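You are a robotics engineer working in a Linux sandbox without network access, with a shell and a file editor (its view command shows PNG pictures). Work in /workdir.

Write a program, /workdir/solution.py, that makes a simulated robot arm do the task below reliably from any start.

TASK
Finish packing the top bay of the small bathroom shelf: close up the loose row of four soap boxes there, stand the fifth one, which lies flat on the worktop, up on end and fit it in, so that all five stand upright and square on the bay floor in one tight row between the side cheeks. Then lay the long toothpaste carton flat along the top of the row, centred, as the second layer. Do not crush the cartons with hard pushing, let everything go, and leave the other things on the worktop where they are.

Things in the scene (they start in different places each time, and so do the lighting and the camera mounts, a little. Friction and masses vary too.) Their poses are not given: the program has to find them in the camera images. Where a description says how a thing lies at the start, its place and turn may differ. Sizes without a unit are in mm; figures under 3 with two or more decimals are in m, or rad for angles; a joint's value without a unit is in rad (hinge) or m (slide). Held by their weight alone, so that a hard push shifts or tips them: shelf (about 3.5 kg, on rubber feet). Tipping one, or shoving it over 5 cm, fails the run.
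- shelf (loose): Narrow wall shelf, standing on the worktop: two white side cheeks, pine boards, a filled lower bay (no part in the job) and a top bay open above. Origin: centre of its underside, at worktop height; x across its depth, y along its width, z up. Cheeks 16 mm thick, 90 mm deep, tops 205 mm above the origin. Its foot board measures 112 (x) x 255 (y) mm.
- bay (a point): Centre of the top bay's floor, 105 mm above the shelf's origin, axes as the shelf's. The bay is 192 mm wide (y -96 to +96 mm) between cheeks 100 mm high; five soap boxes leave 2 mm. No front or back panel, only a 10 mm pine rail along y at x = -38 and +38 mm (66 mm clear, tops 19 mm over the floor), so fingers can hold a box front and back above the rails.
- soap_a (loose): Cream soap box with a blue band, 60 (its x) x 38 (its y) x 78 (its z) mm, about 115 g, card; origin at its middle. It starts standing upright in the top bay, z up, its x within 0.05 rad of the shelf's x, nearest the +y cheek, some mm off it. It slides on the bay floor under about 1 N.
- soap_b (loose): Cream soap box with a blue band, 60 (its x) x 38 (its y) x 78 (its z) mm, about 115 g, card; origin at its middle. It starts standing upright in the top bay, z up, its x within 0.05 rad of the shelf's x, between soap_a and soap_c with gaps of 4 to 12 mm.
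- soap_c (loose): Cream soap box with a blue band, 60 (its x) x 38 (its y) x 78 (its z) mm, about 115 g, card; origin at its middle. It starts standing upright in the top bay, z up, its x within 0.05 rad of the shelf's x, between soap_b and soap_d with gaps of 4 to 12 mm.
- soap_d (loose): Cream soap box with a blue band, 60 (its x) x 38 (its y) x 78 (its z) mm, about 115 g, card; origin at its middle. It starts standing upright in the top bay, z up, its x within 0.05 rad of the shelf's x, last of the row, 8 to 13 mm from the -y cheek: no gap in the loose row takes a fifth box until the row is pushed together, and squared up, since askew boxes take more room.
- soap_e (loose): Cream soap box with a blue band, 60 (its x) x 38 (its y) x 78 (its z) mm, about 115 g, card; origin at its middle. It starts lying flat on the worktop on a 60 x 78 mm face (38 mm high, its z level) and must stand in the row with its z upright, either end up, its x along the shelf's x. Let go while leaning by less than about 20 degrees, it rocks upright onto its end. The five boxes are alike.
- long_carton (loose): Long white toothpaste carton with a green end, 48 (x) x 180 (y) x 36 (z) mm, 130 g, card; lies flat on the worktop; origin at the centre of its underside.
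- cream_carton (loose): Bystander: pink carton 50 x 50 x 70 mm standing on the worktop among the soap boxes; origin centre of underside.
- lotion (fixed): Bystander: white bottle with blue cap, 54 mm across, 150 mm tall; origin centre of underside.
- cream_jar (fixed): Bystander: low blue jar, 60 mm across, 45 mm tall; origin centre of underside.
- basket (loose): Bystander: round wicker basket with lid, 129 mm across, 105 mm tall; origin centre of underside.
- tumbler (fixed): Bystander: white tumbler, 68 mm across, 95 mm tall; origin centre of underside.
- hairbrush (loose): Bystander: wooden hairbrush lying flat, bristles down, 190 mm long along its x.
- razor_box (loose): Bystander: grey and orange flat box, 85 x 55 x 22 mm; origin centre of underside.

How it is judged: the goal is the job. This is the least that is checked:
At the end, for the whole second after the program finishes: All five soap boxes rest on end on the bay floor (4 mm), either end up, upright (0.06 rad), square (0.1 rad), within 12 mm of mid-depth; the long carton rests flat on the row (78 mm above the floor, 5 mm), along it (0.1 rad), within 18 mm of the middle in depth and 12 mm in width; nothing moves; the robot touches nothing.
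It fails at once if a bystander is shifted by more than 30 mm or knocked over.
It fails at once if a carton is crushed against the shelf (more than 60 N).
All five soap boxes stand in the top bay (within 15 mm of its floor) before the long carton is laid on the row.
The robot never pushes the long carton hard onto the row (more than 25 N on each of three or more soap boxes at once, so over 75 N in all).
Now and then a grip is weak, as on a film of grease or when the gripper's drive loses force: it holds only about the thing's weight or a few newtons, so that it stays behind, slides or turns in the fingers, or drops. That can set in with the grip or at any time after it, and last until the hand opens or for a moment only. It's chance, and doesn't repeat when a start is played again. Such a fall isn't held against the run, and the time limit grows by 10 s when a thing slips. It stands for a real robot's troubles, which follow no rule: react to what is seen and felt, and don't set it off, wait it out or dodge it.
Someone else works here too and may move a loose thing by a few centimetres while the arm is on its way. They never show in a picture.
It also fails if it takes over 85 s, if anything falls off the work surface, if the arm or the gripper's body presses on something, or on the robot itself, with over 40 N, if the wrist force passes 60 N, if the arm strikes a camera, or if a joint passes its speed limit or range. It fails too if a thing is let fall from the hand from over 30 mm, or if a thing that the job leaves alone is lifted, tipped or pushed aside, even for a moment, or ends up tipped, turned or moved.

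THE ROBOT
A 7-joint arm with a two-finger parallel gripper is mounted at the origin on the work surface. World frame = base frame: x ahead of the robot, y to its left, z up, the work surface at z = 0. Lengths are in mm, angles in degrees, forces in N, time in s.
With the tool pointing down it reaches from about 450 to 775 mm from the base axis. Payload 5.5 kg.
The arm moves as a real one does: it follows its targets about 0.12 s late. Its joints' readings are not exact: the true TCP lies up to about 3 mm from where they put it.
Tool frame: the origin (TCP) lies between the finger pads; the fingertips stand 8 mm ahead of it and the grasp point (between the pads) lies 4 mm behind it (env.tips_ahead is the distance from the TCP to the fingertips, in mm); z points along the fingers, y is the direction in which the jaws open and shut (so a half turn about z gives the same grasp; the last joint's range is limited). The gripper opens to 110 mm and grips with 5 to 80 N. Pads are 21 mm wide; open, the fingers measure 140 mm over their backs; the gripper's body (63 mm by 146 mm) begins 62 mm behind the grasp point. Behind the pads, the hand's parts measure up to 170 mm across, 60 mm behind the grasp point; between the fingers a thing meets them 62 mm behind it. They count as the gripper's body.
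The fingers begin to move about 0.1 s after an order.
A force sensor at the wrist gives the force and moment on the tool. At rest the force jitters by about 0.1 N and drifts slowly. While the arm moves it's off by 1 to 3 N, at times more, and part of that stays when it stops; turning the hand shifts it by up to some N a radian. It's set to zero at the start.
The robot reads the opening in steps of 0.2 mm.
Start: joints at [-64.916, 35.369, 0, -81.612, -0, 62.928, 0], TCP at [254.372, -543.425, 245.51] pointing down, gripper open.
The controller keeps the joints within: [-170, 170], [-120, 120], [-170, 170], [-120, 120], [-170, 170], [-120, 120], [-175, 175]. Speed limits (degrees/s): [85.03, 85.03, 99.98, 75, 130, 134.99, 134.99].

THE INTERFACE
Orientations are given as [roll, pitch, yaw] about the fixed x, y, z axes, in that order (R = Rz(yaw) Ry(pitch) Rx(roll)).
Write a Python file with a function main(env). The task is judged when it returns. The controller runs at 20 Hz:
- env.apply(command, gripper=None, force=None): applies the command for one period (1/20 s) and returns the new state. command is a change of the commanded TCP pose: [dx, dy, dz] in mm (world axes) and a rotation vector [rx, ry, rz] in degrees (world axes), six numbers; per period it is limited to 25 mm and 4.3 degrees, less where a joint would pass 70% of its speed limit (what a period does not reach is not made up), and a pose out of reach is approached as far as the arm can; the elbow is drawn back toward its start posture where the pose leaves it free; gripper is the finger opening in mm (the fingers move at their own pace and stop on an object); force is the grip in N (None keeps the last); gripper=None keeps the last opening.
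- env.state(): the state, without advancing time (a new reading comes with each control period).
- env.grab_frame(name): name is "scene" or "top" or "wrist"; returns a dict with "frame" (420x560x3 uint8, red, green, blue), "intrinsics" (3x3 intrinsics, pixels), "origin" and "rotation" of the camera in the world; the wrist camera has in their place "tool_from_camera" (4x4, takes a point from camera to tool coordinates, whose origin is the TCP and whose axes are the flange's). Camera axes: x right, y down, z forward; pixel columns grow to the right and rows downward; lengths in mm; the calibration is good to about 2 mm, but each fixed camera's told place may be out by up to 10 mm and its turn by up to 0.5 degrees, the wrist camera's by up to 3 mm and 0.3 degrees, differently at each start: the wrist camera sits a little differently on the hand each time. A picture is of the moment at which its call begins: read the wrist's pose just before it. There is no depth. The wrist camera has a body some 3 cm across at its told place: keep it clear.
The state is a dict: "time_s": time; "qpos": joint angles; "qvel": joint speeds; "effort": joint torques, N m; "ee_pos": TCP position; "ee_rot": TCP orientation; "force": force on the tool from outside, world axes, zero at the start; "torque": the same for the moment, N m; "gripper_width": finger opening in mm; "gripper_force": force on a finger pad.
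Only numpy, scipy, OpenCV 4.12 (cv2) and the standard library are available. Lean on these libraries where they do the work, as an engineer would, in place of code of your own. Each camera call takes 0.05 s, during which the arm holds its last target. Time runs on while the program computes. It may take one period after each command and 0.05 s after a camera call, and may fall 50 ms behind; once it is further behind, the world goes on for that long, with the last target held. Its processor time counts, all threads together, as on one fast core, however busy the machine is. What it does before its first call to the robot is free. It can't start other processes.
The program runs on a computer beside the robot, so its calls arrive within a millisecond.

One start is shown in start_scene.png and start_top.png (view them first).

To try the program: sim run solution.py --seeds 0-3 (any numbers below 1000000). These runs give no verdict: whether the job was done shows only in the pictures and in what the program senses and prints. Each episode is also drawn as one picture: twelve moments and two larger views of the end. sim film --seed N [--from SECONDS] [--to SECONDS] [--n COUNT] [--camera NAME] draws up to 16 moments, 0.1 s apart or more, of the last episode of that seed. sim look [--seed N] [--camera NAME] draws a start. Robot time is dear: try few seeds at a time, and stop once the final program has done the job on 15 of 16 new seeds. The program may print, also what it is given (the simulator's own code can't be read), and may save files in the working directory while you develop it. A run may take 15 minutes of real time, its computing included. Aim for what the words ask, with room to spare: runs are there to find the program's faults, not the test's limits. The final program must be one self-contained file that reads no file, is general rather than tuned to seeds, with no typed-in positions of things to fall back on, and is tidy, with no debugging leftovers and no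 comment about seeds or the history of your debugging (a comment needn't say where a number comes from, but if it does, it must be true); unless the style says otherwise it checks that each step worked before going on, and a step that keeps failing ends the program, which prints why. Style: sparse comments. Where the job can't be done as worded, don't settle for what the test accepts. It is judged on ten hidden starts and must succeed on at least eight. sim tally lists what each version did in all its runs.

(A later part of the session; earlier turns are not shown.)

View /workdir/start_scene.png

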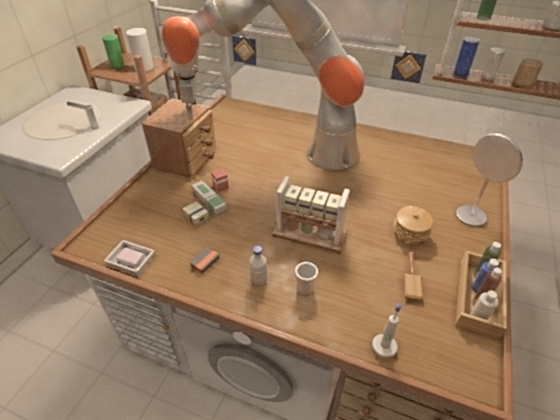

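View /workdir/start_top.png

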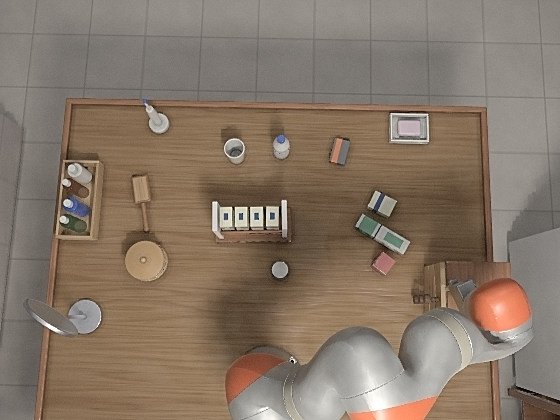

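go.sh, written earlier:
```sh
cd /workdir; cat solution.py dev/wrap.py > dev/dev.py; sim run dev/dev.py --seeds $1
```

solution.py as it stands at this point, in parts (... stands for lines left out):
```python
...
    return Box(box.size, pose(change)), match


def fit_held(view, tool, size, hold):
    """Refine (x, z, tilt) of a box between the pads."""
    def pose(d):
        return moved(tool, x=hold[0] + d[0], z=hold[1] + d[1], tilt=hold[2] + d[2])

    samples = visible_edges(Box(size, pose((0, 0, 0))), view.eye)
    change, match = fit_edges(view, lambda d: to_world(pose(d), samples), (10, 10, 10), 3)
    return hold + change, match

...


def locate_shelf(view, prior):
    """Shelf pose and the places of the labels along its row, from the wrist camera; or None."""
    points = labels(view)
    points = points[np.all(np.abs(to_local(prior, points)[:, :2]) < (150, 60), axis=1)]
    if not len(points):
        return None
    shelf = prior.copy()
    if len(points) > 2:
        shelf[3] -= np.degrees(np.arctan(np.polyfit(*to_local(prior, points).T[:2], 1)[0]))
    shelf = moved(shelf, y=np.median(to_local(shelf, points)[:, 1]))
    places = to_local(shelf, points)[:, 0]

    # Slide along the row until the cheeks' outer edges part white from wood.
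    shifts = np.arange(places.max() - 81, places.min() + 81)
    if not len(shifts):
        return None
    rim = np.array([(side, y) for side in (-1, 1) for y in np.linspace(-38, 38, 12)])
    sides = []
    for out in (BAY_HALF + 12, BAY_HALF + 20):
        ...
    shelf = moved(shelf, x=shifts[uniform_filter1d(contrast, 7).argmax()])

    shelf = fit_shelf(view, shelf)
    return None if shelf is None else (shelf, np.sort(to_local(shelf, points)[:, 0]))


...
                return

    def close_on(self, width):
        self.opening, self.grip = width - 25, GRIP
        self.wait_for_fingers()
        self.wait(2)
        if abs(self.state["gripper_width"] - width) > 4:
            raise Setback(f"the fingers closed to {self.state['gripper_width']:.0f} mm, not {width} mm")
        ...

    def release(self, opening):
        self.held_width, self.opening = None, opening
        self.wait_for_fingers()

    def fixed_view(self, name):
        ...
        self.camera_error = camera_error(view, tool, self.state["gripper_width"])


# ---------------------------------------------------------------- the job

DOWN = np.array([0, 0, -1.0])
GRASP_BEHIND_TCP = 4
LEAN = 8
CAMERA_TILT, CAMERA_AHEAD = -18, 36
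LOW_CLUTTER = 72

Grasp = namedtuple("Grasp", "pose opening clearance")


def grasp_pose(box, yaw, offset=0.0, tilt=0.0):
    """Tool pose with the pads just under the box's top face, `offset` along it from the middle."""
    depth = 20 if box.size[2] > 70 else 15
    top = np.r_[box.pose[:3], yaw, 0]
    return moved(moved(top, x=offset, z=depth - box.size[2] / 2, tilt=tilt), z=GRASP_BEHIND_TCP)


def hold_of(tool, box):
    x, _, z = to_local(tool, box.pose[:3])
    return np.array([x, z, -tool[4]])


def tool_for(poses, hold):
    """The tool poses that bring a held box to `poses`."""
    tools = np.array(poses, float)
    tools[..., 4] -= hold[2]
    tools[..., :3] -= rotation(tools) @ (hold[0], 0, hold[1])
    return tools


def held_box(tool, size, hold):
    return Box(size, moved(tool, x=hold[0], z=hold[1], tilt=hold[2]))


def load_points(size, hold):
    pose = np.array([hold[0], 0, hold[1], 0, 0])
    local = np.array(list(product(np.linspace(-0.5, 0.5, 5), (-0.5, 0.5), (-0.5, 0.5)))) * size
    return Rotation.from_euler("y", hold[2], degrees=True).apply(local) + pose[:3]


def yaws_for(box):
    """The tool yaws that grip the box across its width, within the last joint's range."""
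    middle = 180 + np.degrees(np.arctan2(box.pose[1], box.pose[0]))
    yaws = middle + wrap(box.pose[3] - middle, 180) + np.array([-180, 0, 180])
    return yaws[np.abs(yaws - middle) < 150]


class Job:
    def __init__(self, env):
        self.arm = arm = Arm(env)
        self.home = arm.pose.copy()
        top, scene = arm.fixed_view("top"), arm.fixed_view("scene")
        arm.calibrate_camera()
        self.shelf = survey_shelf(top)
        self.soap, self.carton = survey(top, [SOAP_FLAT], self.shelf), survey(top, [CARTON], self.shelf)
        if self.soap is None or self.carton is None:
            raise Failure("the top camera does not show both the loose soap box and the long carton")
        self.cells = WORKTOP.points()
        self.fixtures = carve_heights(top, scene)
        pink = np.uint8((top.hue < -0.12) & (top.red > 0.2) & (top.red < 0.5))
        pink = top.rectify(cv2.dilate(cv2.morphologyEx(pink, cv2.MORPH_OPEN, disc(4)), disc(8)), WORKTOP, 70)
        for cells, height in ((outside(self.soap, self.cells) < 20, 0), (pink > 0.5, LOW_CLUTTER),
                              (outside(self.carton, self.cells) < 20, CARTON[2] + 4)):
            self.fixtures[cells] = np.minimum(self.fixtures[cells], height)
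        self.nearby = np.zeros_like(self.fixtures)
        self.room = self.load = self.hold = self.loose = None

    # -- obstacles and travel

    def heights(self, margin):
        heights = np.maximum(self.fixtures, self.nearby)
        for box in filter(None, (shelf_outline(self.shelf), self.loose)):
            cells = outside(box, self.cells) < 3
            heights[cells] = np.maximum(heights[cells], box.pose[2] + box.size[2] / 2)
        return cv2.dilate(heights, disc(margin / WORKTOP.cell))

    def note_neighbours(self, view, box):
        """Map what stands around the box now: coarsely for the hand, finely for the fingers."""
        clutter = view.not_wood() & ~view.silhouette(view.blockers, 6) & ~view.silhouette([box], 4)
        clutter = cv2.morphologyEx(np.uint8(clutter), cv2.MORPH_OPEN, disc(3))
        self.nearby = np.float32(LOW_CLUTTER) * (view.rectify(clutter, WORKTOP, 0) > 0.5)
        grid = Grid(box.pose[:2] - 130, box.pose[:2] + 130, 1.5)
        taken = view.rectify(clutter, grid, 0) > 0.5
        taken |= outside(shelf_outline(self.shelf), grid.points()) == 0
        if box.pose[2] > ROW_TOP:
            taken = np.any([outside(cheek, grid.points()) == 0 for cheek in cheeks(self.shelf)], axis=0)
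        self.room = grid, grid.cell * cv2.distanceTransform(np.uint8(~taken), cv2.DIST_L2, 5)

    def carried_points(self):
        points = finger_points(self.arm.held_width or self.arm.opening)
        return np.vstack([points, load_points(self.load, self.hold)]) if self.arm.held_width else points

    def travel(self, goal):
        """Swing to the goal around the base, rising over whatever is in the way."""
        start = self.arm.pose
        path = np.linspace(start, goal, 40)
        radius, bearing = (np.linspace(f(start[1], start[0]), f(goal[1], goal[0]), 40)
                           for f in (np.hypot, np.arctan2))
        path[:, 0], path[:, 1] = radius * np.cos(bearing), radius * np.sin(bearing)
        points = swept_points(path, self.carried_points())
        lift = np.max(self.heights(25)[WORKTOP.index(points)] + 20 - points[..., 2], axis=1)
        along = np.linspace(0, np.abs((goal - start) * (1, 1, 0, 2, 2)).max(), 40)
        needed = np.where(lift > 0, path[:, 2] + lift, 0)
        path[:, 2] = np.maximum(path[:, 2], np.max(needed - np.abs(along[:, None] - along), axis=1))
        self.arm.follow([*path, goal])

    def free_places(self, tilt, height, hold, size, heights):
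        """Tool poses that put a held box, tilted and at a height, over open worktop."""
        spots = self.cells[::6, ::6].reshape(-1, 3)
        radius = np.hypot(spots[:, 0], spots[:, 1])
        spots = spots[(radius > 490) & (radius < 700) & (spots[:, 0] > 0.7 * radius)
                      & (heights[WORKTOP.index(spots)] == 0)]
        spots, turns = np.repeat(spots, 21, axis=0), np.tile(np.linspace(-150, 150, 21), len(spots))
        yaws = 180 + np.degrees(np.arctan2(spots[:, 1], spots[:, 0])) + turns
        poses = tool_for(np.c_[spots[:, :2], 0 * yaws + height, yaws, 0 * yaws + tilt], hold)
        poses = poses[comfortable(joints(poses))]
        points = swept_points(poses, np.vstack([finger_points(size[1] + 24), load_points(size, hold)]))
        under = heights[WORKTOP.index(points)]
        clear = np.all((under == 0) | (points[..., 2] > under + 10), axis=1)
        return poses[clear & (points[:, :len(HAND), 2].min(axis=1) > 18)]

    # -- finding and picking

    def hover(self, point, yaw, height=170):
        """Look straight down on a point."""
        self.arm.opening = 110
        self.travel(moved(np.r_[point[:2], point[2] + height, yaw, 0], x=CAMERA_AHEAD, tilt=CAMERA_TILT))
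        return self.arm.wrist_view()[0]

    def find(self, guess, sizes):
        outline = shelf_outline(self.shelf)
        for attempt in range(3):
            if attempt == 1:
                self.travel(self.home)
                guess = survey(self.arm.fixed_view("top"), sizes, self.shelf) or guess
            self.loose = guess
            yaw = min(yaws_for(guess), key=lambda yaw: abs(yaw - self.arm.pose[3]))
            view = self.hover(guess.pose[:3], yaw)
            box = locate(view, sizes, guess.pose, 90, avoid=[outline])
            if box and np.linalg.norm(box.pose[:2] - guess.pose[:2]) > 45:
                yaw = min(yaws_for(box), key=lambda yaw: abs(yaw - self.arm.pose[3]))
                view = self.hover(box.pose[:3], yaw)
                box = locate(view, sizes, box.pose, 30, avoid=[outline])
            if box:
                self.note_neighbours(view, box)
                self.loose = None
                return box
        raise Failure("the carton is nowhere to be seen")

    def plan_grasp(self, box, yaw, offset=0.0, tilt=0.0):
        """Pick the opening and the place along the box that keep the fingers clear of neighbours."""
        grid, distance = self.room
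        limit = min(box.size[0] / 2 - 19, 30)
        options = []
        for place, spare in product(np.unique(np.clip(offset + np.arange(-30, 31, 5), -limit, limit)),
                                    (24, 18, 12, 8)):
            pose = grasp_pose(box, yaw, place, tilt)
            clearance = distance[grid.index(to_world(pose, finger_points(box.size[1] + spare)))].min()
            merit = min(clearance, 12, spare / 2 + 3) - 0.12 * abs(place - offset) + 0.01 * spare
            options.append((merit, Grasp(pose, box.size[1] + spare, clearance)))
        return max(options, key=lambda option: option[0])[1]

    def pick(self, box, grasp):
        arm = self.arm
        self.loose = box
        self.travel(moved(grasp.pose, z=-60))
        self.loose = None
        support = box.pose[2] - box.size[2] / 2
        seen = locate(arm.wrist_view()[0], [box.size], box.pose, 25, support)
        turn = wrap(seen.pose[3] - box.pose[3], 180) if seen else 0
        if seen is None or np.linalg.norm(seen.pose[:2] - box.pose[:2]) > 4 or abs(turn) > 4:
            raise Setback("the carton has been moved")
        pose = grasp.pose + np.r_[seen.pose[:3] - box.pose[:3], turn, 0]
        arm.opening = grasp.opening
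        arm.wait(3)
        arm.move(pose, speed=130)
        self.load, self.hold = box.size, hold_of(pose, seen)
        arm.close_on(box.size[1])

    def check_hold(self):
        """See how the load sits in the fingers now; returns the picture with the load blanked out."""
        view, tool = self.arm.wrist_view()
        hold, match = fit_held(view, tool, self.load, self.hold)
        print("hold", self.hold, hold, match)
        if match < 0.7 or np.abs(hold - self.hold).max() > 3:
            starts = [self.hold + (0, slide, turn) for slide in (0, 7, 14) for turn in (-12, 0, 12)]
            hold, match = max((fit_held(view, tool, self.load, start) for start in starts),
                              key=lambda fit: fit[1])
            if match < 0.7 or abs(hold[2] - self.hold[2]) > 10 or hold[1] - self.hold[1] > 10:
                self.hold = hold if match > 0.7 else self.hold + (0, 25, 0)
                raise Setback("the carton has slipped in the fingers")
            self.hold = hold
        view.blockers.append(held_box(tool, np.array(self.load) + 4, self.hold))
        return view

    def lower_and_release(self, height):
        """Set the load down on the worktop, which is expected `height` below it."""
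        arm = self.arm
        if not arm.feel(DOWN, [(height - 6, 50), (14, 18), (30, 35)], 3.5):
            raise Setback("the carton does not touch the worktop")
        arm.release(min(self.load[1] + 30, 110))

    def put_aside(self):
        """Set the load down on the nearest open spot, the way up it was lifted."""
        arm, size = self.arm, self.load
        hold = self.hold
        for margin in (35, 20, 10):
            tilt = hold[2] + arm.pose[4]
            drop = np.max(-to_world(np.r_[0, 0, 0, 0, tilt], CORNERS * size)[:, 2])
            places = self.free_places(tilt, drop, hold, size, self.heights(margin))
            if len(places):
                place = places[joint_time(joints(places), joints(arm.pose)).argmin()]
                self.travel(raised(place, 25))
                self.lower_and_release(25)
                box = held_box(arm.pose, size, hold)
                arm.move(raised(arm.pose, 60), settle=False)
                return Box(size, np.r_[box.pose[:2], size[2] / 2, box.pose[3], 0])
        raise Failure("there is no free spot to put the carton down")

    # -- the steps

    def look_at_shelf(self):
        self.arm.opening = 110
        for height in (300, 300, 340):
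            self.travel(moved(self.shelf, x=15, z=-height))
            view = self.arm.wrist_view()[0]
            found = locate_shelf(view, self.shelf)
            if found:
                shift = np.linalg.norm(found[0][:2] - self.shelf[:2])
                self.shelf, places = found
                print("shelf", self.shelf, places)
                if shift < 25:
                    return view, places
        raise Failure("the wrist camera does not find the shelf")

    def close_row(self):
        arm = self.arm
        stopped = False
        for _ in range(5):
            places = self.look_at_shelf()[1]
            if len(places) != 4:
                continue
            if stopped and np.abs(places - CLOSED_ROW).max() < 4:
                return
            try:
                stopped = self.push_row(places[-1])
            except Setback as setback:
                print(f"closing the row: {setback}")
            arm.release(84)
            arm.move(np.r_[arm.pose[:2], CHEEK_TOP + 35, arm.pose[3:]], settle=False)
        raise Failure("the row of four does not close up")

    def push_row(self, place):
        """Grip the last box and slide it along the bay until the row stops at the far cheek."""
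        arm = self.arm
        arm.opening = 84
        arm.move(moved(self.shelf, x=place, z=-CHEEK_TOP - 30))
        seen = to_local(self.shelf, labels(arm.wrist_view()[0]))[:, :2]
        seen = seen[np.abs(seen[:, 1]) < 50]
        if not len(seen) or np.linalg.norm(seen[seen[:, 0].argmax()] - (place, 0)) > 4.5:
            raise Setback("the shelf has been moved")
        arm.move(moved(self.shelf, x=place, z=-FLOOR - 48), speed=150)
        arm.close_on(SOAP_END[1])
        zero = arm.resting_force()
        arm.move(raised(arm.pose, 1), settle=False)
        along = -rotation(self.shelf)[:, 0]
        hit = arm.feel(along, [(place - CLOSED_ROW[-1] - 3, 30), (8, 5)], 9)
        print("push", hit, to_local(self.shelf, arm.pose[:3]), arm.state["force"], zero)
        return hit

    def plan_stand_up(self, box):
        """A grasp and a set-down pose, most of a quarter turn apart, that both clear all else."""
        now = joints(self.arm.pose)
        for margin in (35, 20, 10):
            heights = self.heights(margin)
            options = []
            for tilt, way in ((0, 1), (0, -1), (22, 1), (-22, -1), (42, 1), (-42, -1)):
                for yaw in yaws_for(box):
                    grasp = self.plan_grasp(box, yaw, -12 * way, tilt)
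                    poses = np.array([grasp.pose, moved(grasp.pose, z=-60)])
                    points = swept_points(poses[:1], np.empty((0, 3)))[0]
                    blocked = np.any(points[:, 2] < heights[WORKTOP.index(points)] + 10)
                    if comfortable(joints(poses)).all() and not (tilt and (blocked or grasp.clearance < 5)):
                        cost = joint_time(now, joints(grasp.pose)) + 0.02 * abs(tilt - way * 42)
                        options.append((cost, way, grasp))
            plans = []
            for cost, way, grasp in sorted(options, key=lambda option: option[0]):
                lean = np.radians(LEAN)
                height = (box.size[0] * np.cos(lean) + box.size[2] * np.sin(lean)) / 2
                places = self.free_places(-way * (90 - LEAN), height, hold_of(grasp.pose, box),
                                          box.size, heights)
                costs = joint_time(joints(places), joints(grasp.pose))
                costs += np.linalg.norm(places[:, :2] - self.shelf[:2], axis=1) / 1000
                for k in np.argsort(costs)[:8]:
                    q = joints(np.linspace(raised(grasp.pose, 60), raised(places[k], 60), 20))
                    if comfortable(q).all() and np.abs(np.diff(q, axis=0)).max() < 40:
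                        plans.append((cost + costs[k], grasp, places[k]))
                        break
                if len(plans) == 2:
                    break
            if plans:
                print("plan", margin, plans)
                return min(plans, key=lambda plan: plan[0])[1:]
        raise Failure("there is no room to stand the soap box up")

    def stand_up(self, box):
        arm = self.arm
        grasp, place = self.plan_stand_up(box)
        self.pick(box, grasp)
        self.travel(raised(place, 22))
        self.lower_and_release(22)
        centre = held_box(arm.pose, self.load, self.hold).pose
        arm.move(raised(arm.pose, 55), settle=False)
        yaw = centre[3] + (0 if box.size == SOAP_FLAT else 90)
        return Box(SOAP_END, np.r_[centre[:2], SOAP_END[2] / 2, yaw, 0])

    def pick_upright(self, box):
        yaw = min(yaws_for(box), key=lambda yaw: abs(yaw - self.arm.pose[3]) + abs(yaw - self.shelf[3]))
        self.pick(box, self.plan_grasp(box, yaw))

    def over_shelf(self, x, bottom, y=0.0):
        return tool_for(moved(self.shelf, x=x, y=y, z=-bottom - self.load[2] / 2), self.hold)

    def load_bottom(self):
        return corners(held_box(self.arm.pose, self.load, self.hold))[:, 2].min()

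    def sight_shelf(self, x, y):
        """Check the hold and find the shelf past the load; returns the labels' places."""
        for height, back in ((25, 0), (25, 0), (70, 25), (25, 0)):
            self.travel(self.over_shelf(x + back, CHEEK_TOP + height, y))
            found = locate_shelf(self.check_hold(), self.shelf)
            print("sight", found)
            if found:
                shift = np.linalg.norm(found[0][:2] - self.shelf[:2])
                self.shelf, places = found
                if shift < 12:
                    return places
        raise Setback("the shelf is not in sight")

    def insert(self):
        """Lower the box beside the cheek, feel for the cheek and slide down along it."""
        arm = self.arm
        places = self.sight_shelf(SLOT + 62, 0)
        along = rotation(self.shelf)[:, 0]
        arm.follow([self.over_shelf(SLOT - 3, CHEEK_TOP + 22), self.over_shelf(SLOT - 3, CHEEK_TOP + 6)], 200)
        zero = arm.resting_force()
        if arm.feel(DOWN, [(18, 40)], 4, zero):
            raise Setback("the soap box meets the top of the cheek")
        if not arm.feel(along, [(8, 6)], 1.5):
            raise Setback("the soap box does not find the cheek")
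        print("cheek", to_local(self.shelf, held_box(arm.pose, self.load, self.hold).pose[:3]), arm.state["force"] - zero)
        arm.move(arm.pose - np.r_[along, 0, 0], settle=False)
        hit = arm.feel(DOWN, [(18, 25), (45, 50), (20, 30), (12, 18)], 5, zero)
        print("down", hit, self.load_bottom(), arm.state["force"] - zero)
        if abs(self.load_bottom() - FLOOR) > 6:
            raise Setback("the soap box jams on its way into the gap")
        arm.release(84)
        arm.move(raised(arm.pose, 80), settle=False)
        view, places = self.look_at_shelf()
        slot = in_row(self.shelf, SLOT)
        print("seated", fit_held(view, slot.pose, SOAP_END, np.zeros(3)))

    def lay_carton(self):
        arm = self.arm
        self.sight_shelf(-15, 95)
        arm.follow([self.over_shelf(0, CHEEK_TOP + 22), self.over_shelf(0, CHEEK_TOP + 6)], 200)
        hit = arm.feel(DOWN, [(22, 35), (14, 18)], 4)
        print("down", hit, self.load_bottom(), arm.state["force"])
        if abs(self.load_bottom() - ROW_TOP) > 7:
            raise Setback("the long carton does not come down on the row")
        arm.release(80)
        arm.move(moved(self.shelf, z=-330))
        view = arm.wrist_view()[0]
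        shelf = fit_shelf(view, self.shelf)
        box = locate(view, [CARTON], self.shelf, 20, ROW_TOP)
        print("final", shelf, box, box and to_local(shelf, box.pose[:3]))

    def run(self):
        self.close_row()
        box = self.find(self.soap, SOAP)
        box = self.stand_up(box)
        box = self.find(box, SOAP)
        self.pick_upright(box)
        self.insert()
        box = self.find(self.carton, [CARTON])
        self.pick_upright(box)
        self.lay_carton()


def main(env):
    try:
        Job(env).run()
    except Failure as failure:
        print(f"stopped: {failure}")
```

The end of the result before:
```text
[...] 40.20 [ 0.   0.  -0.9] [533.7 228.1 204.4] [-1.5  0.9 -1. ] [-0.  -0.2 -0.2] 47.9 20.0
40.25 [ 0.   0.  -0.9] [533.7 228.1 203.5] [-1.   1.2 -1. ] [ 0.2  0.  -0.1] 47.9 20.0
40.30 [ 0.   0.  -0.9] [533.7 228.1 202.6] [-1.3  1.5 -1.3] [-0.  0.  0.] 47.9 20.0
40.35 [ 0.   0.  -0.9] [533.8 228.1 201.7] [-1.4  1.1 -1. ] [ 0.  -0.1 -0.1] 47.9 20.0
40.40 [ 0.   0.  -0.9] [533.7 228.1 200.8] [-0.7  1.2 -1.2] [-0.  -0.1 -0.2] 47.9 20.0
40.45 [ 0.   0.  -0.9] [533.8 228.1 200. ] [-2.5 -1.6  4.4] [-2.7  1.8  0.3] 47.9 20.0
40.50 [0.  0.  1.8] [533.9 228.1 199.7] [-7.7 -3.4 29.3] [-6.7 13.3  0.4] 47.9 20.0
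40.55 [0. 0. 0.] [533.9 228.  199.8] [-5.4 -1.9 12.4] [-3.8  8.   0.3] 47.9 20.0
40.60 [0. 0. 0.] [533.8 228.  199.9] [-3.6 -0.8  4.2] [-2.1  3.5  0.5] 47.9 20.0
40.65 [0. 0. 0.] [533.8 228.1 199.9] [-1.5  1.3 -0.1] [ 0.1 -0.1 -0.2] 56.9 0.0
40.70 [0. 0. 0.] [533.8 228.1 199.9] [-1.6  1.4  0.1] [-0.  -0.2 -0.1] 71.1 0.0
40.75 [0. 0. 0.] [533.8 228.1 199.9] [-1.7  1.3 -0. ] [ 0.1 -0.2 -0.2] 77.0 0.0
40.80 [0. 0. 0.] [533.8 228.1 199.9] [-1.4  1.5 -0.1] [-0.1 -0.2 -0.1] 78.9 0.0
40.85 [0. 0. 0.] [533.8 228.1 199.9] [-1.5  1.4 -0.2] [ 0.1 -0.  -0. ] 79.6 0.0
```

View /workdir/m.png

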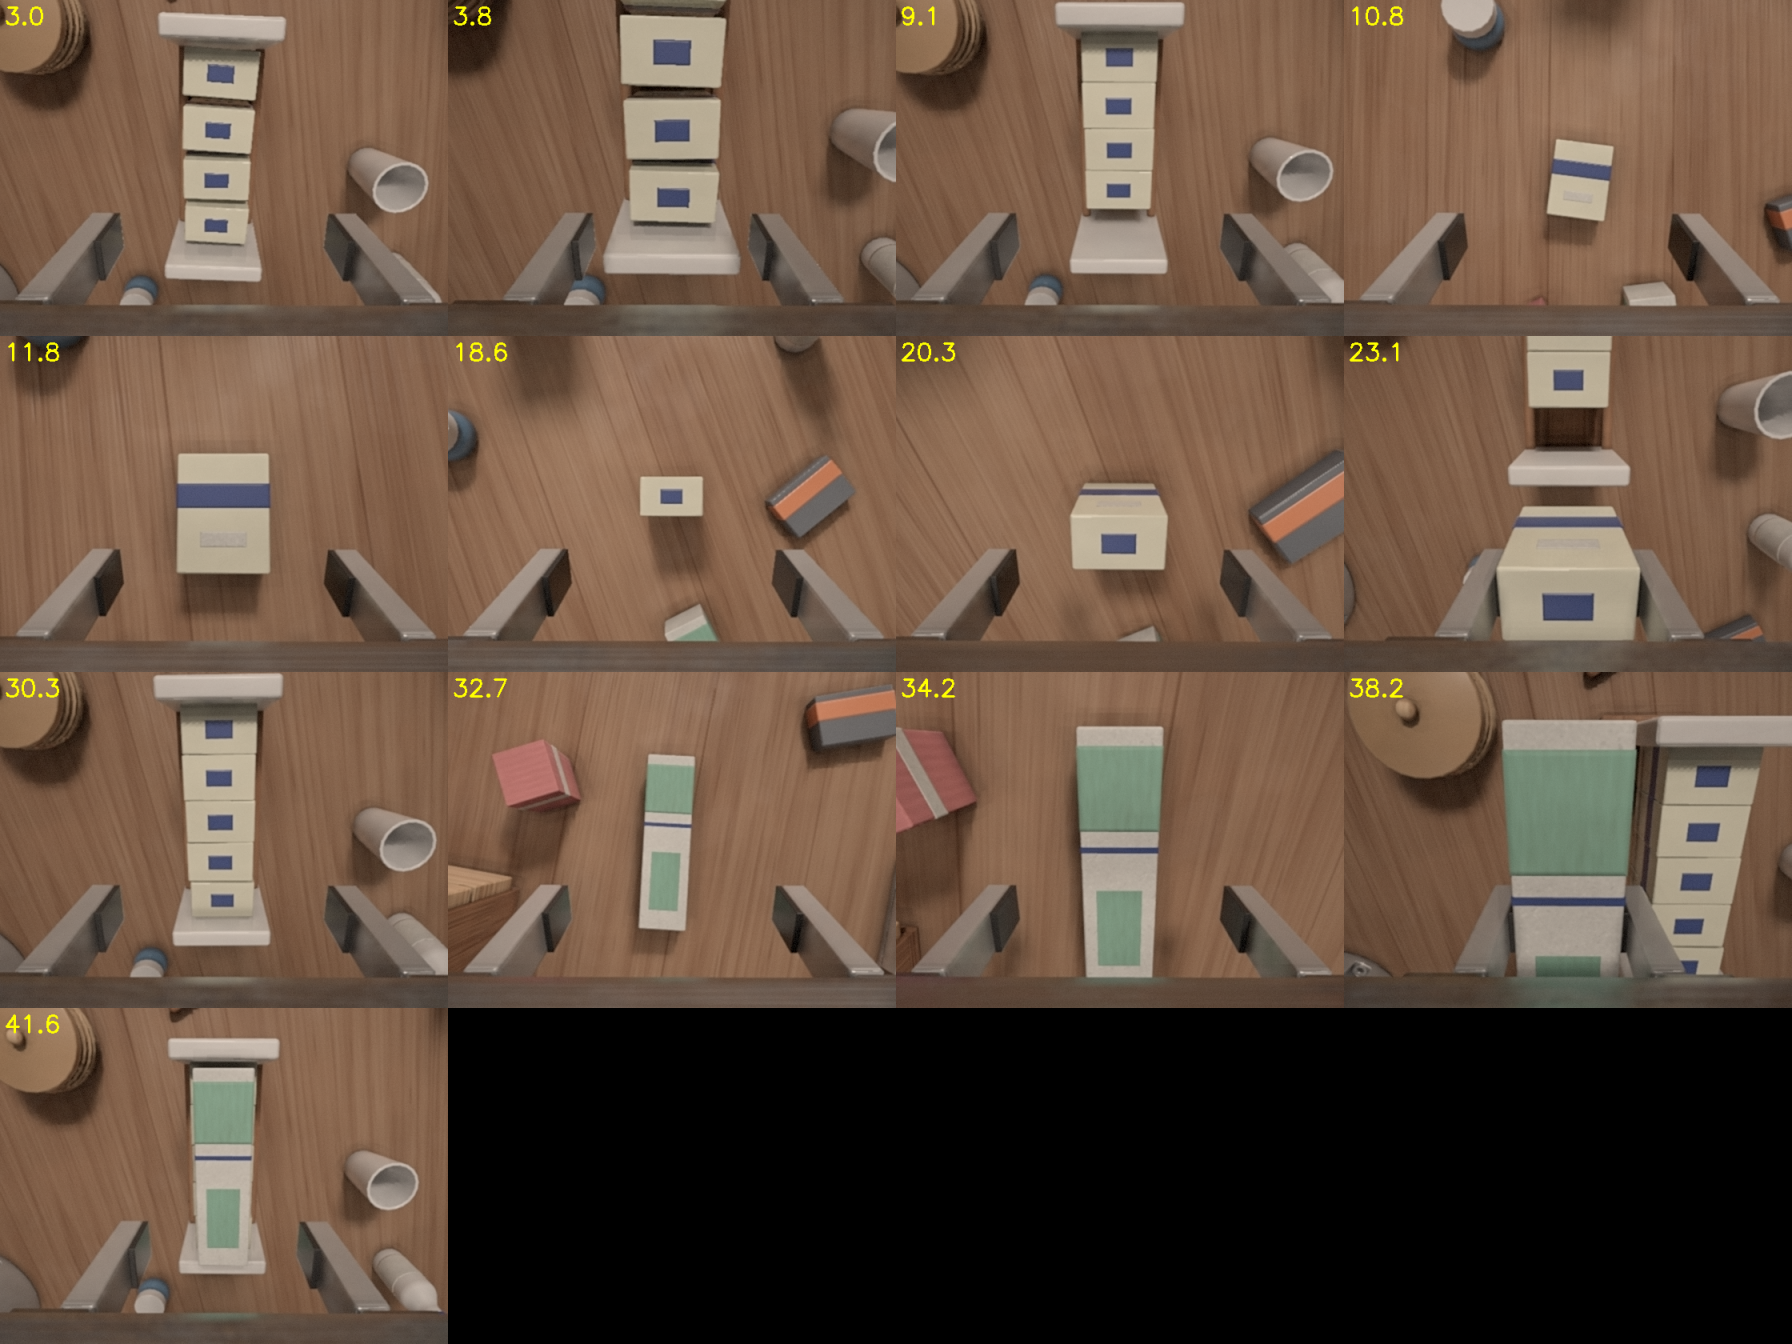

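```bash
cd /workdir; python3 - <<'E'
s=open('solution.py').read()
a=s.index("# ---------------------------------------------------------------- the job")
s=s[:a]+'''# ---------------------------------------------------------------- the job

DOWN = np.array([0, 0, -1.0])
GRASP_BEHIND_TCP = 4
LEAN = 8
CAMERA_TILT, CAMERA_AHEAD = -18, 36
LOW_CLUTTER = 72
TILTS = (0, 22, -22, 42, -42)

Grasp = namedtuple("Grasp", "box pose opening risk")


def grasp_pose(box, offset, tilt):
    """Tool pose with the pads just under the box's top face, `offset` along it from the middle."""
    depth = 20 if box.size[2] > 70 else 15
    return moved(moved(box.pose, x=offset, z=depth - box.size[2] / 2, tilt=tilt), z=GRASP_BEHIND_TCP)


def hold_of(tool, box):
    """How a box sits between the pads: (x, z, tilt) in the tool's frame."""
    x, _, z = to_local(tool, box.pose[:3])
    return np.array([x, z, box.pose[4] - tool[4]])


def tool_for(poses, hold):
    """The tool poses that bring a held box to `poses`."""
    tools = np.array(poses, float)
    tools[..., 4] -= hold[2]
    tools[..., :3] -= rotation(tools) @ (hold[0], 0, hold[1])
    return tools


def load_points(size, hold):
    local = np.array(list(product(np.linspace(-0.5, 0.5, 5), (-0.5, 0.5), (-0.5, 0.5)))) * size
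    return Rotation.from_euler("y", hold[2], degrees=True).apply(local) + (hold[0], 0, hold[1])


def facings(box):
    """The box described with each of its half turns that the last joint can match."""
    middle = 180 + np.degrees(np.arctan2(box.pose[1], box.pose[0]))
    nearest = int(np.rint((middle - box.pose[3]) / 180))
    poses = [box.pose * (1, 1, 1, 1, (-1) ** k) + (0, 0, 0, 180 * k, 0) for k in range(nearest - 1, nearest + 2)]
    return [Box(box.size, pose) for pose in poses if abs(pose[3] - middle) < 150]


def crosswise(box):
    return Box((box.size[1], box.size[0], box.size[2]), np.r_[box.pose[:3], box.pose[3] + 90, 0])


class Job:
    def __init__(self, env):
        self.arm = arm = Arm(env)
        self.home = arm.pose.copy()
        top, scene = arm.fixed_view("top"), arm.fixed_view("scene")
        arm.calibrate_camera()
        self.shelf = survey_shelf(top)
        self.soap, self.carton = survey(top, [SOAP_FLAT], self.shelf), survey(top, [CARTON], self.shelf)
        if self.soap is None or self.carton is None:
            raise Failure("the top camera does not show both the loose soap box and the long carton")
        self.cells = WORKTOP.points()
        self.fixtures = carve_heights(top, scene)
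        pink = np.uint8((top.hue < -0.12) & (top.red > 0.2) & (top.red < 0.5))
        pink = cv2.dilate(cv2.morphologyEx(pink, cv2.MORPH_OPEN, disc(4)), disc(8))
        for cells, height in ((outside(self.soap, self.cells) < 20, 0),
                              (outside(self.carton, self.cells) < 20, CARTON[2] + 4),
                              (top.rectify(pink, WORKTOP, LOW_CLUTTER) > 0.5, LOW_CLUTTER)):
            self.fixtures[cells] = np.minimum(self.fixtures[cells], height)
        self.nearby = np.zeros_like(self.fixtures)
        self.finger_room = self.load = self.hold = self.target = None

    # -- obstacles and travel

    def heights(self, margin):
        heights = np.maximum(self.fixtures, self.nearby)
        for box in filter(None, (shelf_outline(self.shelf), self.target)):
            cells = outside(box, self.cells) < 3
            heights[cells] = np.maximum(heights[cells], box.pose[2] + box.size[2] / 2)
        return cv2.dilate(heights, disc(margin / WORKTOP.cell))

    def note_neighbours(self, view, box):
        """Map what stands around the box now: coarsely for the hand, finely for the fingers."""
        grid = Grid(box.pose[:2] - 130, box.pose[:2] + 130, 1.5)
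        if box.pose[2] > FLOOR:
            taken = np.any([outside(cheek, grid.points()) == 0 for cheek in cheeks(self.shelf)], axis=0)
            taken &= box.pose[2] + box.size[2] / 2 < CHEEK_TOP + 30
        else:
            clutter = view.not_wood() & ~view.silhouette(view.blockers, 6) & ~view.silhouette([box], 4)
            clutter &= ~view.silhouette([shelf_outline(self.shelf)])
            clutter = cv2.morphologyEx(np.uint8(clutter), cv2.MORPH_OPEN, disc(3))
            self.nearby = np.float32(LOW_CLUTTER) * (view.rectify(clutter, WORKTOP, 0) > 0.5)
            taken = view.rectify(clutter, grid, 0) > 0.5
            taken |= outside(shelf_outline(self.shelf), grid.points()) == 0
        self.finger_room = grid, grid.cell * cv2.distanceTransform(np.uint8(~taken), cv2.DIST_L2, 5)

    def lift_needed(self, poses):
        arm = self.arm
        extra = finger_points(arm.held_width or arm.opening)
        if arm.held_width:
            extra = np.vstack([extra, load_points(self.load, self.hold + (0, 8, 0))])
        points = swept_points(poses, extra)
        return np.max(self.heights(25)[WORKTOP.index(points)] + 20 - points[..., 2], axis=1)

    def travel(self, goal):
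        """Swing to the goal around the base, rising over whatever is in the way."""
        start = self.arm.pose
        path = np.linspace(start, goal, 40)
        radius, bearing = (np.linspace(f(start[1], start[0]), f(goal[1], goal[0]), 40)
                           for f in (np.hypot, np.arctan2))
        path[:, 0], path[:, 1] = radius * np.cos(bearing), radius * np.sin(bearing)
        lift = self.lift_needed(path)
        along = np.linspace(0, np.abs((goal - start) * (1, 1, 0, 2, 2)).max(), 40)
        needed = np.where(lift > 0, path[:, 2] + lift, 0)
        path[:, 2] = np.maximum(path[:, 2], np.max(needed - np.abs(along[:, None] - along), axis=1))
        self.arm.follow([*path, goal], 330 if self.arm.held_width else 430)

    def free_places(self, size, hold, tilt, heights):
        """Tool poses that set a held box down on open worktop with the given tilt."""
        spots = self.cells[::6, ::6].reshape(-1, 3)
        radius = np.hypot(spots[:, 0], spots[:, 1])
        spots = spots[(radius > 490) & (radius < 700) & (spots[:, 0] > 0.7 * radius)
                      & (heights[WORKTOP.index(spots)] == 0)]
        spots, turns = np.repeat(spots, 21, axis=0), np.tile(np.linspace(-150, 150, 21), len(spots))
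        spots[:, 2] = corners(Box(size, np.r_[0, 0, 0, 0, tilt]))[:, 2].max()
        yaws = 180 + np.degrees(np.arctan2(spots[:, 1], spots[:, 0])) + turns
        poses = tool_for(np.c_[spots, yaws, np.full(len(yaws), tilt)], hold)
        poses = poses[comfortable(joints(poses))]
        points = swept_points(poses, np.vstack([finger_points(size[1] + 30), load_points(size, hold)]))
        under = heights[WORKTOP.index(points)]
        clear = np.all((under == 0) | (points[..., 2] > under + 10), axis=1)
        return poses[clear & (points[:, :len(HAND), 2].min(axis=1) > 18)]

    # -- looking

    def hover(self, box):
        """Look straight down on a box."""
        self.arm.opening, self.target = 110, box
        poses = np.array([moved(raised(b.pose * (1, 1, 1, 1, 0), 170), x=CAMERA_AHEAD, tilt=CAMERA_TILT)
                          for b in facings(box)])
        for pose, lift in zip(poses, self.lift_needed(poses)):
            pose[2] += max(lift, 0)
            while not comfortable(joints(pose)) and 250 < np.hypot(*pose[:2]) and abs(np.hypot(*pose[:2]) - 600) > 10:
                pose[:2] += 10 * np.sign(600 - np.hypot(*pose[:2])) * pose[:2] / np.hypot(*pose[:2])
        self.travel(poses[joint_time(joints(poses), joints(self.arm.pose)).argmin()])
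        self.target = None
        return self.arm.wrist_view()[0]

    def find(self, guess, sizes):
        """Find a carton on the worktop: near the guess first, else with the top camera."""
        avoid = [shelf_outline(self.shelf)]
        for attempt in range(3):
            if attempt:
                self.travel(self.home)
                guess = survey(self.arm.fixed_view("top"), sizes, self.shelf) or guess
            view = self.hover(guess)
            box = locate(view, sizes, guess.pose, 150, avoid=avoid)
            if box and (np.linalg.norm(box.pose[:2] - guess.pose[:2]) > 45 or box.size != guess.size):
                view = self.hover(box)
                box = locate(view, sizes, box.pose, 40, avoid=avoid)
            if box:
                self.note_neighbours(view, box)
                return box
        raise Failure("the carton is not to be seen lying anywhere it can be picked from")

    def look_at_shelf(self, height=300):
        """Update the shelf's pose; returns the picture and the places of the labels along the row."""
        self.arm.opening = 110
        for rise in (0, 0, 30):
            self.travel(moved(self.shelf, x=15, z=-height - rise))
            view = self.arm.wrist_view()[0]
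            shelf, places = locate_shelf(view, self.shelf)
            print("shelf", shelf, places)
            if shelf is not None:
                shift, self.shelf = np.linalg.norm(shelf[:2] - self.shelf[:2]), shelf
                if shift < 25:
                    return view, places
        raise Failure("the wrist camera does not find the shelf")

    def held(self):
        return Box(self.load, moved(self.arm.pose, x=self.hold[0], z=self.hold[1], tilt=self.hold[2]))

    def load_bottom(self):
        return corners(self.held())[:, 2].min()

    def check_hold(self, others=()):
        """See how the load sits now. Returns the picture and whether the hold is still a fair one."""
        view, tool = self.arm.wrist_view()
        hold, match = fit_held(view, tool, self.load, self.hold, others)
        print("hold", self.hold, hold, match, self.arm.state["gripper_force"])
        change = np.abs(hold - self.hold)
        if match < 0.75 or change.max() > 3:
            starts = [self.hold + (0, slide, turn) for slide in (0, 6, 12, 18) for turn in (0, -10, 10, -25, 25)]
            hold, match = max((fit_held(view, tool, self.load, start, others) for start in starts),
                              key=lambda fit: fit[1])
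            change = np.abs(hold - self.hold)
            print("rehold", hold, match)
        if match > 0.6:
            # Depth and tilt are known better from the pick than from this picture, unless they changed.
            self.hold = np.where(change > (0, 3, 1.5), hold, self.hold)
        view.blockers.append(Box(np.array(self.load) + 3, self.held().pose))
        return view, match > 0.6 and np.all(change < (8, 8, 6))

    # -- picking and setting down

    def plan_grasps(self, box, tilt=0.0, offset=0.0):
        """Reachable grasps with opening and place chosen to keep the fingers off the neighbours."""
        grid, distance = self.finger_room
        heights, limit = self.heights(5), min(box.size[0] / 2 - 19, 30)
        places = np.unique(np.clip(offset + np.arange(-30, 31, 5), -limit, limit))
        grasps = []
        for faced in facings(box):
            options = []
            for place, spare in product(places, (24, 18, 12, 8)):
                pose = grasp_pose(faced, place, tilt)
                room = distance[grid.index(to_world(pose, finger_points(box.size[1] + spare)))].min()
                merit = min(room, 12, spare / 2 + 3) - 0.12 * abs(place - offset) + 0.01 * spare
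                options.append((merit, room, pose, box.size[1] + spare))
            _, room, pose, opening = max(options, key=lambda option: option[0])
            points = swept_points(pose[None], np.empty((0, 3)))[0]
            at_shelf = (outside(shelf_outline(self.shelf), points) < 3) & (points[:, 2] < CHEEK_TOP + 5)
            if room < 1 or at_shelf.any() or not comfortable(joints(np.array([pose, moved(pose, z=-60)]))).all():
                continue
            under = self.heights(20) + 10 if tilt else heights + 4
            overlap = np.maximum(under[WORKTOP.index(points)] - points[:, 2], 0) * (box.pose[2] < FLOOR)
            grasps.append(Grasp(faced, pose, opening, overlap.mean() + max(0, (5 if tilt else 2.5) - room)))
        return grasps

    def pick(self, grasp):
        arm, box = self.arm, grasp.box
        self.target, self.load = box, None
        self.travel(moved(grasp.pose, z=-60))
        self.target = None
        view = arm.wrist_view()[0]
        if box.pose[2] < FLOOR:
            seen = locate(view, [box.size], box.pose, 25)
            change = seen and np.r_[seen.pose[:3] - box.pose[:3], wrap(seen.pose[3] - box.pose[3], 180), 0]
            if seen is None or np.abs(change).max() > 4:
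                raise Setback("the carton is no longer where it was seen")
        else:
            change = np.zeros(5)
        arm.opening = grasp.opening
        arm.wait(3)
        arm.move(grasp.pose + change, speed=110)
        self.load, self.hold = box.size, hold_of(arm.pose, Box(box.size, box.pose + change))
        arm.close_on(box.size[1])
        rest = arm.pose
        arm.move(raised(rest, 20), speed=150)
        if not self.check_hold()[1]:
            self.set_down(arm.pose[2] - rest[2])
            raise Setback("the carton slipped as it was lifted")

    def set_down(self, height):
        """Lower the load onto what is expected `height` below it, let go and withdraw."""
        arm = self.arm
        arm.grip = LIGHT_GRIP
        hit = arm.feel(DOWN, [(height - 5, 45), (10, 8)], 2.5)
        print("set down", hit, self.load_bottom())
        arm.release(min(self.load[1] + 26, 110))
        self.last_held = self.held().pose
        arm.move(raised(arm.pose, 55), settle=False)

    def put_aside(self):
        """Set the load down on the nearest open spot."""
        tilt = 0 if self.load == CARTON else 90 * np.rint(self.held().pose[4] / 90)
        for margin in (45, 25, 10):
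            places = self.free_places(self.load, self.hold, tilt, self.heights(margin))
            if len(places):
                self.travel(raised(places[joint_time(joints(places), joints(self.arm.pose)).argmin()], 35))
                self.set_down(35)
                return
        raise Failure("there is no free spot to put the carton down")

    def move_clear(self, box):
        """Take a hemmed-in box to an open spot by any safe grasp; False if there is none."""
        shapes = [box] if box.size == CARTON else [box, crosswise(box)]
        for tilt, shape in product(TILTS, shapes):
            for grasp in self.plan_grasps(shape, tilt):
                if grasp.risk == 0:
                    self.pick(grasp)
                    self.put_aside()
                    return True
        return False

    def pick_upright(self, box):
        """Pick a box straight from above; False if it had to be moved to an open spot instead."""
        grasps = self.plan_grasps(box)
        print("grasps", grasps)
        if not any(grasp.risk == 0 for grasp in grasps) and self.move_clear(box):
            return False
        if not grasps:
            raise Failure("the carton lies where the hand cannot get at it")
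        self.pick(min(grasps, key=lambda grasp: 1000 * grasp.risk + abs(grasp.pose[3] - self.arm.pose[3])
                      + abs(grasp.pose[3] - self.shelf[3])))
        return True

    # -- closing the row

    def close_row(self):
        arm, stopped = self.arm, False
        for _ in range(5):
            places = self.look_at_shelf()[1]
            if len(places) != 4:
                continue
            if stopped and np.abs(places - CLOSED_ROW).max() < 4:
                return
            try:
                stopped = self.push_row(places[-1])
            except Setback as setback:
                print(f"closing the row: {setback}")
            arm.release(84)
            arm.move(np.r_[arm.pose[:2], CHEEK_TOP + 35, arm.pose[3:]], settle=False)
        raise Failure("the row of four does not close up")

    def push_row(self, place):
        """Grip the last box and slide it along the bay; True if the row stopped at the far cheek."""
        arm = self.arm
        arm.opening = 84
        arm.move(moved(self.shelf, x=place, z=-CHEEK_TOP - 30))
        self.expect_last_label(arm.wrist_view()[0], place)
        arm.move(moved(self.shelf, x=place, z=-FLOOR - 48), speed=150)
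        arm.close_on(SOAP_END[1])
        arm.move(raised(arm.pose, 1), settle=False)
        hit = arm.feel(-rotation(self.shelf)[:, 0], [(place - CLOSED_ROW[-1] - 4, 25), (10, 5)], 8)
        print("push", hit, to_local(self.shelf, arm.pose[:3]), arm.state["force"])
        return hit

    def expect_last_label(self, view, place):
        seen = to_local(self.shelf, labels(view))[:, :2]
        seen = seen[np.abs(seen[:, 1]) < 50]
        print("labels", seen.tolist() and seen[seen[:, 0].argmax()])
        if not len(seen) or np.linalg.norm(seen[seen[:, 0].argmax()] - (place, 0)) > 4.5:
            raise Setback("the row is no longer where it was seen")

    # -- the fifth box

    def plan_stand_up(self, box):
        """A grasp and a set-down pose, most of a quarter turn apart, that both clear all else."""
        now = joints(self.arm.pose)
        options = [(joint_time(now, joints(grasp.pose)) + 0.02 * abs(tilt - way * 42), way, grasp)
                   for tilt, way in product(TILTS, (1, -1)) if tilt * way >= 0
                   for grasp in self.plan_grasps(box, tilt, -12 * way) if tilt == 0 or grasp.risk == 0]
        least = min((option[2].risk for option in options), default=0)
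        options = sorted((o for o in options if o[2].risk <= least), key=lambda option: option[0])
        for margin in (40, 25, 12):
            heights, plans = self.heights(margin), []
            for cost, way, grasp in options:
                places = self.free_places(box.size, hold_of(grasp.pose, grasp.box), -way * (90 - LEAN), heights)
                costs = joint_time(joints(places), joints(grasp.pose))
                costs += np.linalg.norm(places[:, :2] - self.shelf[:2], axis=1) / 1000
                for k in np.argsort(costs)[:8]:
                    q = joints(np.linspace(raised(grasp.pose, 60), raised(places[k], 60), 20))
                    if comfortable(q).all() and np.abs(np.diff(q, axis=0)).max() < 40:
                        plans.append((cost + costs[k], grasp, places[k]))
                        break
                if len(plans) == 2:
                    break
            if plans:
                print("plan", margin, min(plans, key=lambda plan: plan[0]))
                return min(plans, key=lambda plan: plan[0])[1:]
        return None, None

    def stand_up(self, box):
        grasp, place = self.plan_stand_up(box)
        if (grasp is None or grasp.risk > 0) and self.move_clear(box):
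            return self.where_left(box.size)
        if grasp is None:
            raise Failure("there is no room to stand the soap box up")
        self.pick(grasp)
        self.travel(raised(place, 28))
        self.set_down(28)
        standing = self.where_left(SOAP_END)
        return standing if box.size == SOAP_FLAT else Box(SOAP_END, crosswise(standing).pose)

    def where_left(self, size):
        return Box(size, np.r_[self.last_held[:2], size[2] / 2, self.last_held[3], 0])

    def over_shelf(self, x, bottom):
        return tool_for(moved(self.shelf, x=x, z=-bottom - self.load[2] / 2), self.hold)

    def insert(self):
        """Lower the box beside the cheek, feel for the cheek and slide down along it."""
        arm, along = self.arm, rotation(self.shelf)[:, 0]
        for _ in range(2):
            arm.grip = GRIP
            self.travel(self.over_shelf(SLOT - 3, CHEEK_TOP + 22))
            view, fair = self.check_hold()
            if not fair:
                raise Setback("the soap box slipped on the way")
            self.expect_last_label(view, CLOSED_ROW[-1] + 0.5)
            arm.move(self.over_shelf(SLOT - 3, CHEEK_TOP + 5), speed=100)
            if arm.feel(DOWN, [(10, 15), (8, 25)], 2.5) or not arm.feel(along, [(8, 5)], 1.2):
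                continue
            print("cheek", to_local(self.shelf, self.held().pose[:3]), arm.state["force"])
            arm.grip = LIGHT_GRIP
            arm.move(arm.pose - np.r_[along, 0, 0], settle=False)
            hit = arm.feel(DOWN, [(16, 25), (42, 45), (19, 30), (10, 8)], 4)
            print("down", hit, self.load_bottom(), arm.state["force"])
            if self.load_bottom() > FLOOR + 6:
                self.check_hold([in_row(self.shelf, CLOSED_ROW[-1])])
            if self.load_bottom() < FLOOR + 8:
                arm.release(84)
                arm.move(raised(arm.pose, 80), settle=False)
                return
        raise Setback("the soap box does not go into the gap")

    def soap_is_seated(self, view):
        slot = in_row(self.shelf, SLOT)
        samples = visible_edges(slot, view.eye, top_only=True)
        change, match = fit_edges(view, lambda d: to_world(slot.pose, samples + d), (0.3, 5, 10))
        print("seated", change, match, colours_fit(view, slot))
        return match > 0.55 and abs(change[2]) < 5 and colours_fit(view, slot)

    # -- the long carton

    def lay_carton(self):
        arm = self.arm
        self.travel(self.over_shelf(0, CHEEK_TOP + 22))
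        view, fair = self.check_hold()
        if not fair:
            raise Setback("the long carton slipped on the way")
        shelf = fit_shelf(view, self.shelf)
        print("shelf", shelf)
        if shelf is None or np.abs(shelf - self.shelf).max() > 4:
            raise Setback("the shelf is no longer where it was seen")
        arm.move(self.over_shelf(0, CHEEK_TOP + 5), speed=100)
        arm.grip = LIGHT_GRIP
        hit = arm.feel(DOWN, [(22, 30), (10, 8)], 2.5)
        print("down", hit, self.load_bottom(), arm.state["force"])
        if self.load_bottom() > ROW_TOP + 12:
            raise Setback("the long carton does not come down on the row")
        arm.release(80)
        arm.move(raised(arm.pose, 50), settle=False)

    def carton_is_laid(self, view):
        # The far end is left out: it shows white against the white cheek.
        far_end = Box((60, 90, 2), moved(self.shelf, x=80, z=-ROW_TOP - CARTON[2] - 5))
        goal = Box(CARTON, raised(self.shelf, ROW_TOP + CARTON[2] / 2))
        box, match = fit_resting(view, goal, [far_end, *cheeks(self.shelf)])
        print("laid", to_local(goal.pose, box.pose[:3]), box.pose[3] - goal.pose[3], match)
        return match > 0.6 and np.all(np.abs(box.pose - goal.pose) < (7, 7, 1, 3, 1)) and colours_fit(view, box)

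    # -- the whole

    def recover(self):
        """Empty the hand after a setback."""
        arm = self.arm
        if arm.held_width:
            arm.grip = GRIP
            try:
                self.put_aside()
                return
            except Setback as setback:
                print(f"putting it aside: {setback}")
        if self.load:
            self.last_held = self.held().pose
            arm.release(min(self.load[1] + 16, 110))
            arm.move(raised(arm.pose, 50 if arm.pose[2] < 290 else 0), settle=False)

    def deliver(self, name, guess, sizes, place, is_done):
        """Find, pick and place a carton until the wrist camera shows it in its place."""
        perched = None
        for _ in range(7):
            at_shelf, self.last_held = False, guess.pose
            try:
                box = perched or self.find(guess, sizes)
                guess, self.last_held = box, box.pose
                if box.size in (SOAP_FLAT, SOAP_SIDE):
                    guess, perched = self.stand_up(box), None
                    continue
                if self.pick_upright(box):
                    place()
                    at_shelf = True
            except Setback as setback:
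                print(f"{name}: {setback}")
                at_shelf = outside(shelf_outline(self.shelf), self.arm.pose[:3]) < 70
                self.recover()
            guess, perched = self.where_left(guess.size), None
            if at_shelf:
                view = self.look_at_shelf(310)[0]
                if is_done(view):
                    return
        raise Failure(f"the {name} could not be put in its place")

    def run(self):
        self.close_row()
        self.deliver("soap box", self.soap, SOAP, self.insert, self.soap_is_seated)
        self.deliver("long carton", self.carton, [CARTON], self.lay_carton, self.carton_is_laid)


def main(env):
    try:
        Job(env).run()
        print("done: five soap boxes in the row, the long carton on top")
    except (Failure, Setback) as failure:
        print(f"stopped: {failure}")
'''
s=s.replace("GRIP = 20\n","GRIP, LIGHT_GRIP = 20, 8\n")
s=s.replace('''        self.opening, self.grip = width - 25, GRIP
        self.wait_for_fingers()
''','''        self.grip = GRIP
        for self.opening in np.arange(min(self.opening, width + 12), width - 6, -2.0):
            self.wait(1)
        self.opening = width - 25
        self.wait_for_fingers()
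''').replace('''        self.wait_for_fingers()
        self.wait(2)
''','''        self.wait_for_fingers()
''')
s=s.replace("def fit_held(view, tool, size, hold):","def fit_held(view, tool, size, hold, others=()):").replace("(10, 10, 10), 3)","(10, 10, 10), 3, others)")
s=s.replace('''    """Shelf pose and the places of the labels along its row, from the wrist camera; or None."""''','''    """Shelf pose (or None) and the places of the labels along its row, from the wrist camera."""''')
s=s.replace('''    if not len(points):
        return None
''','''    if len(points) < 3:
        return fit_shelf(view, prior), []
''').replace('''    if len(points) > 2:
        shelf[3] -=''','''    shelf[3] -=''').replace('''    if not len(shifts):
        return None
''','''    if not len(shifts):
        return fit_shelf(view, prior), []
''').replace("return None if shelf is None else (shelf, np.sort(to_local(shelf, points)[:, 0]))","return shelf, [] if shelf is None else np.sort(to_local(shelf, points)[:, 0])")
open('solution.py','w').write(s)
E
bash dev/go.sh 0,1,3
```

```text
seed 0: ran (50.31 s, 0.86 s of it while the program computed)
  peaks (forces smoothed over 0.04 s; joint_speed as a share of its limit): {'wrist_N': 11.14, 'joint_speed': 0.59}
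  printed:
    2.8 shelf [467.6 152.3   0.  256.1   0. ] [-72.6 -26.5  23.1  67.3]
    3.5 labels [67.4 -1.5]
    7.5 push True [  37.5   -0.  -154. ] [ -6.9 -17.5   4.2]
    8.9 shelf [467.6 152.2   0.  256.1   0. ] [-76.7 -38.4  -0.3  37.7]
    10.7 plan 40 (np.float64(3.355760566476217), Grasp(box=Box(size=(78, 60, 38), pose=array([ 398.3, -147.1,   19. ,  264.2,    0. ])), pose=array([ 397.2, -157.6,   19.3,  264.2,  -22. ]), opening=84, risk=np.float64(0.0)), array([660.9, -29.2,  51.7,  42.4,  60. ]))
    13.6 hold [-9.6  4.2 22. ] [-9.2  4.6 23.3] 1.0 19.986248016357422
    19.6 set down True 0.7703073242563505
    23.8 grasps [Grasp(box=Box(size=(38, 60, 78), pose=array([656.6, -32.6,  39. ,  42.4,   0. ])), pose=array([656.6, -32.6,  54. ,  42.4,   0. ]), opening=84, risk=np.float64(0.0)), Grasp(box=Box(size=(38, 60, 78), pose=array([656.6, -32.6,  39. , 222.4,   0. ])), pose=array([656.6, -32.6,  54. , 222.4,   0. ]), opening=84, risk=np.float64(0.0))]
    26.8 hold [-0. 15. -0.] [ 0.6 15.8  0.1] 0.9583333333333334 19.982681572437286
    28.6 hold [ 0.6 15.  -0. ] [ 0.8 19.3 -0.1] 0.9310344827586207 19.99994069337845
    28.9 rehold [ 0.8 19.3 -0.1] 0.9396551724137931
    28.9 labels [37.8  0.1]
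    32.1 cheek [  79.2   -0.  -231. ] [-3.5 -4.   0.1]
    36.1 down False 104.99999999999983 [-4.  -6.7 -0.5]
    37.5 shelf [467.6 151.9   0.  256.1   0. ] [-76.8 -38.6  -0.5  37.7  76.7]
    37.5 seated [-0.8  0.9  0.2] 1.0 True
    39.9 grasps [Grasp(box=Box(size=(180, 48, 36), pose=array([ 591.3, -306.4,   18. ,  124.8,    0. ])), pose=array([ 591.3, -306.4,   17. ,  124.8,    0. ]), opening=72, risk=np.float64(0.0))]
    43.1 hold [-0. -1. -0.] [-0.2 -1.9 -0.6] 0.7916666666666666 19.98866379261017
    45.6 hold [-0.2 -1.  -0. ] [-0.2 -1.6 -0.2] 0.971830985915493 19.999882578849792
    45.6 shelf [468.1 151.5   0.  255.9   0. ]
    47.8 down True 183.21838754559627 [-6.9 -7.8 13.5]
    49.0 shelf [467.8 151.7   0.  255.9   0. ] []
    49.0 laid [-0.3  0.6  0. ] 0.5870445011586582 0.7946428571428571
    49.0 done: five soap boxes in the row, the long carton on top
    /workdir/dev/d/r005.pk
seed 1: ran (12.83 s, 0.53 s of it while the program computed)
  peaks (forces smoothed over 0.04 s; joint_speed as a share of its limit): {'wrist_N': 9.15, 'joint_speed': 0.53}
  printed:
    3.3 shelf [548.1 290.3   0.  282.6   0. ] [-71.2 -23.4  19.8  67.5]
    4.0 labels [67.4  0.4]
    7.9 push True [  37.8    0.  -154. ] [-0.3 -4.8  0.9]
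    9.3 shelf [547.7 290.5   0.  282.4   0. ] [-76.4 -38.1   0.   38.2]
    11.5 stopped: there is no room to stand the soap box up
    /workdir/dev/d/r003.pk
seed 3: ran (40.58 s, 0.68 s of it while the program computed)
  peaks (forces smoothed over 0.04 s; joint_speed as a share of its limit): {'wrist_N': 14.39, 'joint_speed': 0.59}; upsets: ['soap_e was moved 25 mm at 0.9 s']
  printed:
    3.0 shelf [632.  185.9   0.  272.3   0. ] [-70.9 -23.5  20.8  66.7]
    3.6 labels [66.6  0.8]
    7.5 push True [  37.9    0.  -154. ] [ -0.4 -11.   -0.4]
    8.9 shelf [631.9 185.9   0.  272.3   0. ] [-76.5 -38.3  -0.1  38.1]
    11.1 plan 40 (np.float64(2.3521049973602435), Grasp(box=Box(size=(78, 60, 38), pose=array([ 498.2, -338. ,   19. ,  214.7,    0. ])), pose=array([ 505.8, -332.7,   20. ,  214.7,   42. ]), opening=84, risk=np.float64(0.0)), array([570.1, -29.7,  50.6, 252. , -40. ]))
    14.9 hold [  6.2   7.  -42. ] [  6.9   7.7 -41.9] 0.9285714285714286 19.977073073387146
    18.1 set down True 3.983069314329846
    19.7 grasps [Grasp(box=Box(size=(38, 60, 78), pose=array([568.1, -35.6,  39. ,  72.1,   0. ])), pose=array([568.1, -35.6,  54. ,  72.1,   0. ]), opening=84, risk=np.float64(0.0))]
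    25.1 hold [ 0. 15.  0.] [ 0.1 14.6 -0.4] 0.9479166666666666 19.9855238199234
    28.7 hold [ 0.1 15.   0. ] [ 0.1 16.   0.3] 0.9375 19.98526006937027
    28.7 labels [37.8 -0.5]
    31.9 cheek [  78.1   -0.  -231. ] [-1.4  2.7 -0.6]
    35.7 down True 105.83015598086507 [-4.6 -1.7  8.1]
    37.2 shelf [631.8 186.1   0.  272.3   0. ] [-76.4 -38.1   0.1  38.1  77. ]
    37.2 seated [-1.7  0.6 -2.5] 1.0 True
    39.2 grasps []
    39.3 stopped: the carton lies where the hand cannot get at it
    /workdir/dev/d/r004.pk
seed 0 drawn, picture: /workdir/pics/film_6_0.png
seed 1 drawn, picture: /workdir/pics/film_6_1.png
seed 3 drawn, picture: /workdir/pics/film_6_3.png
3 run
```

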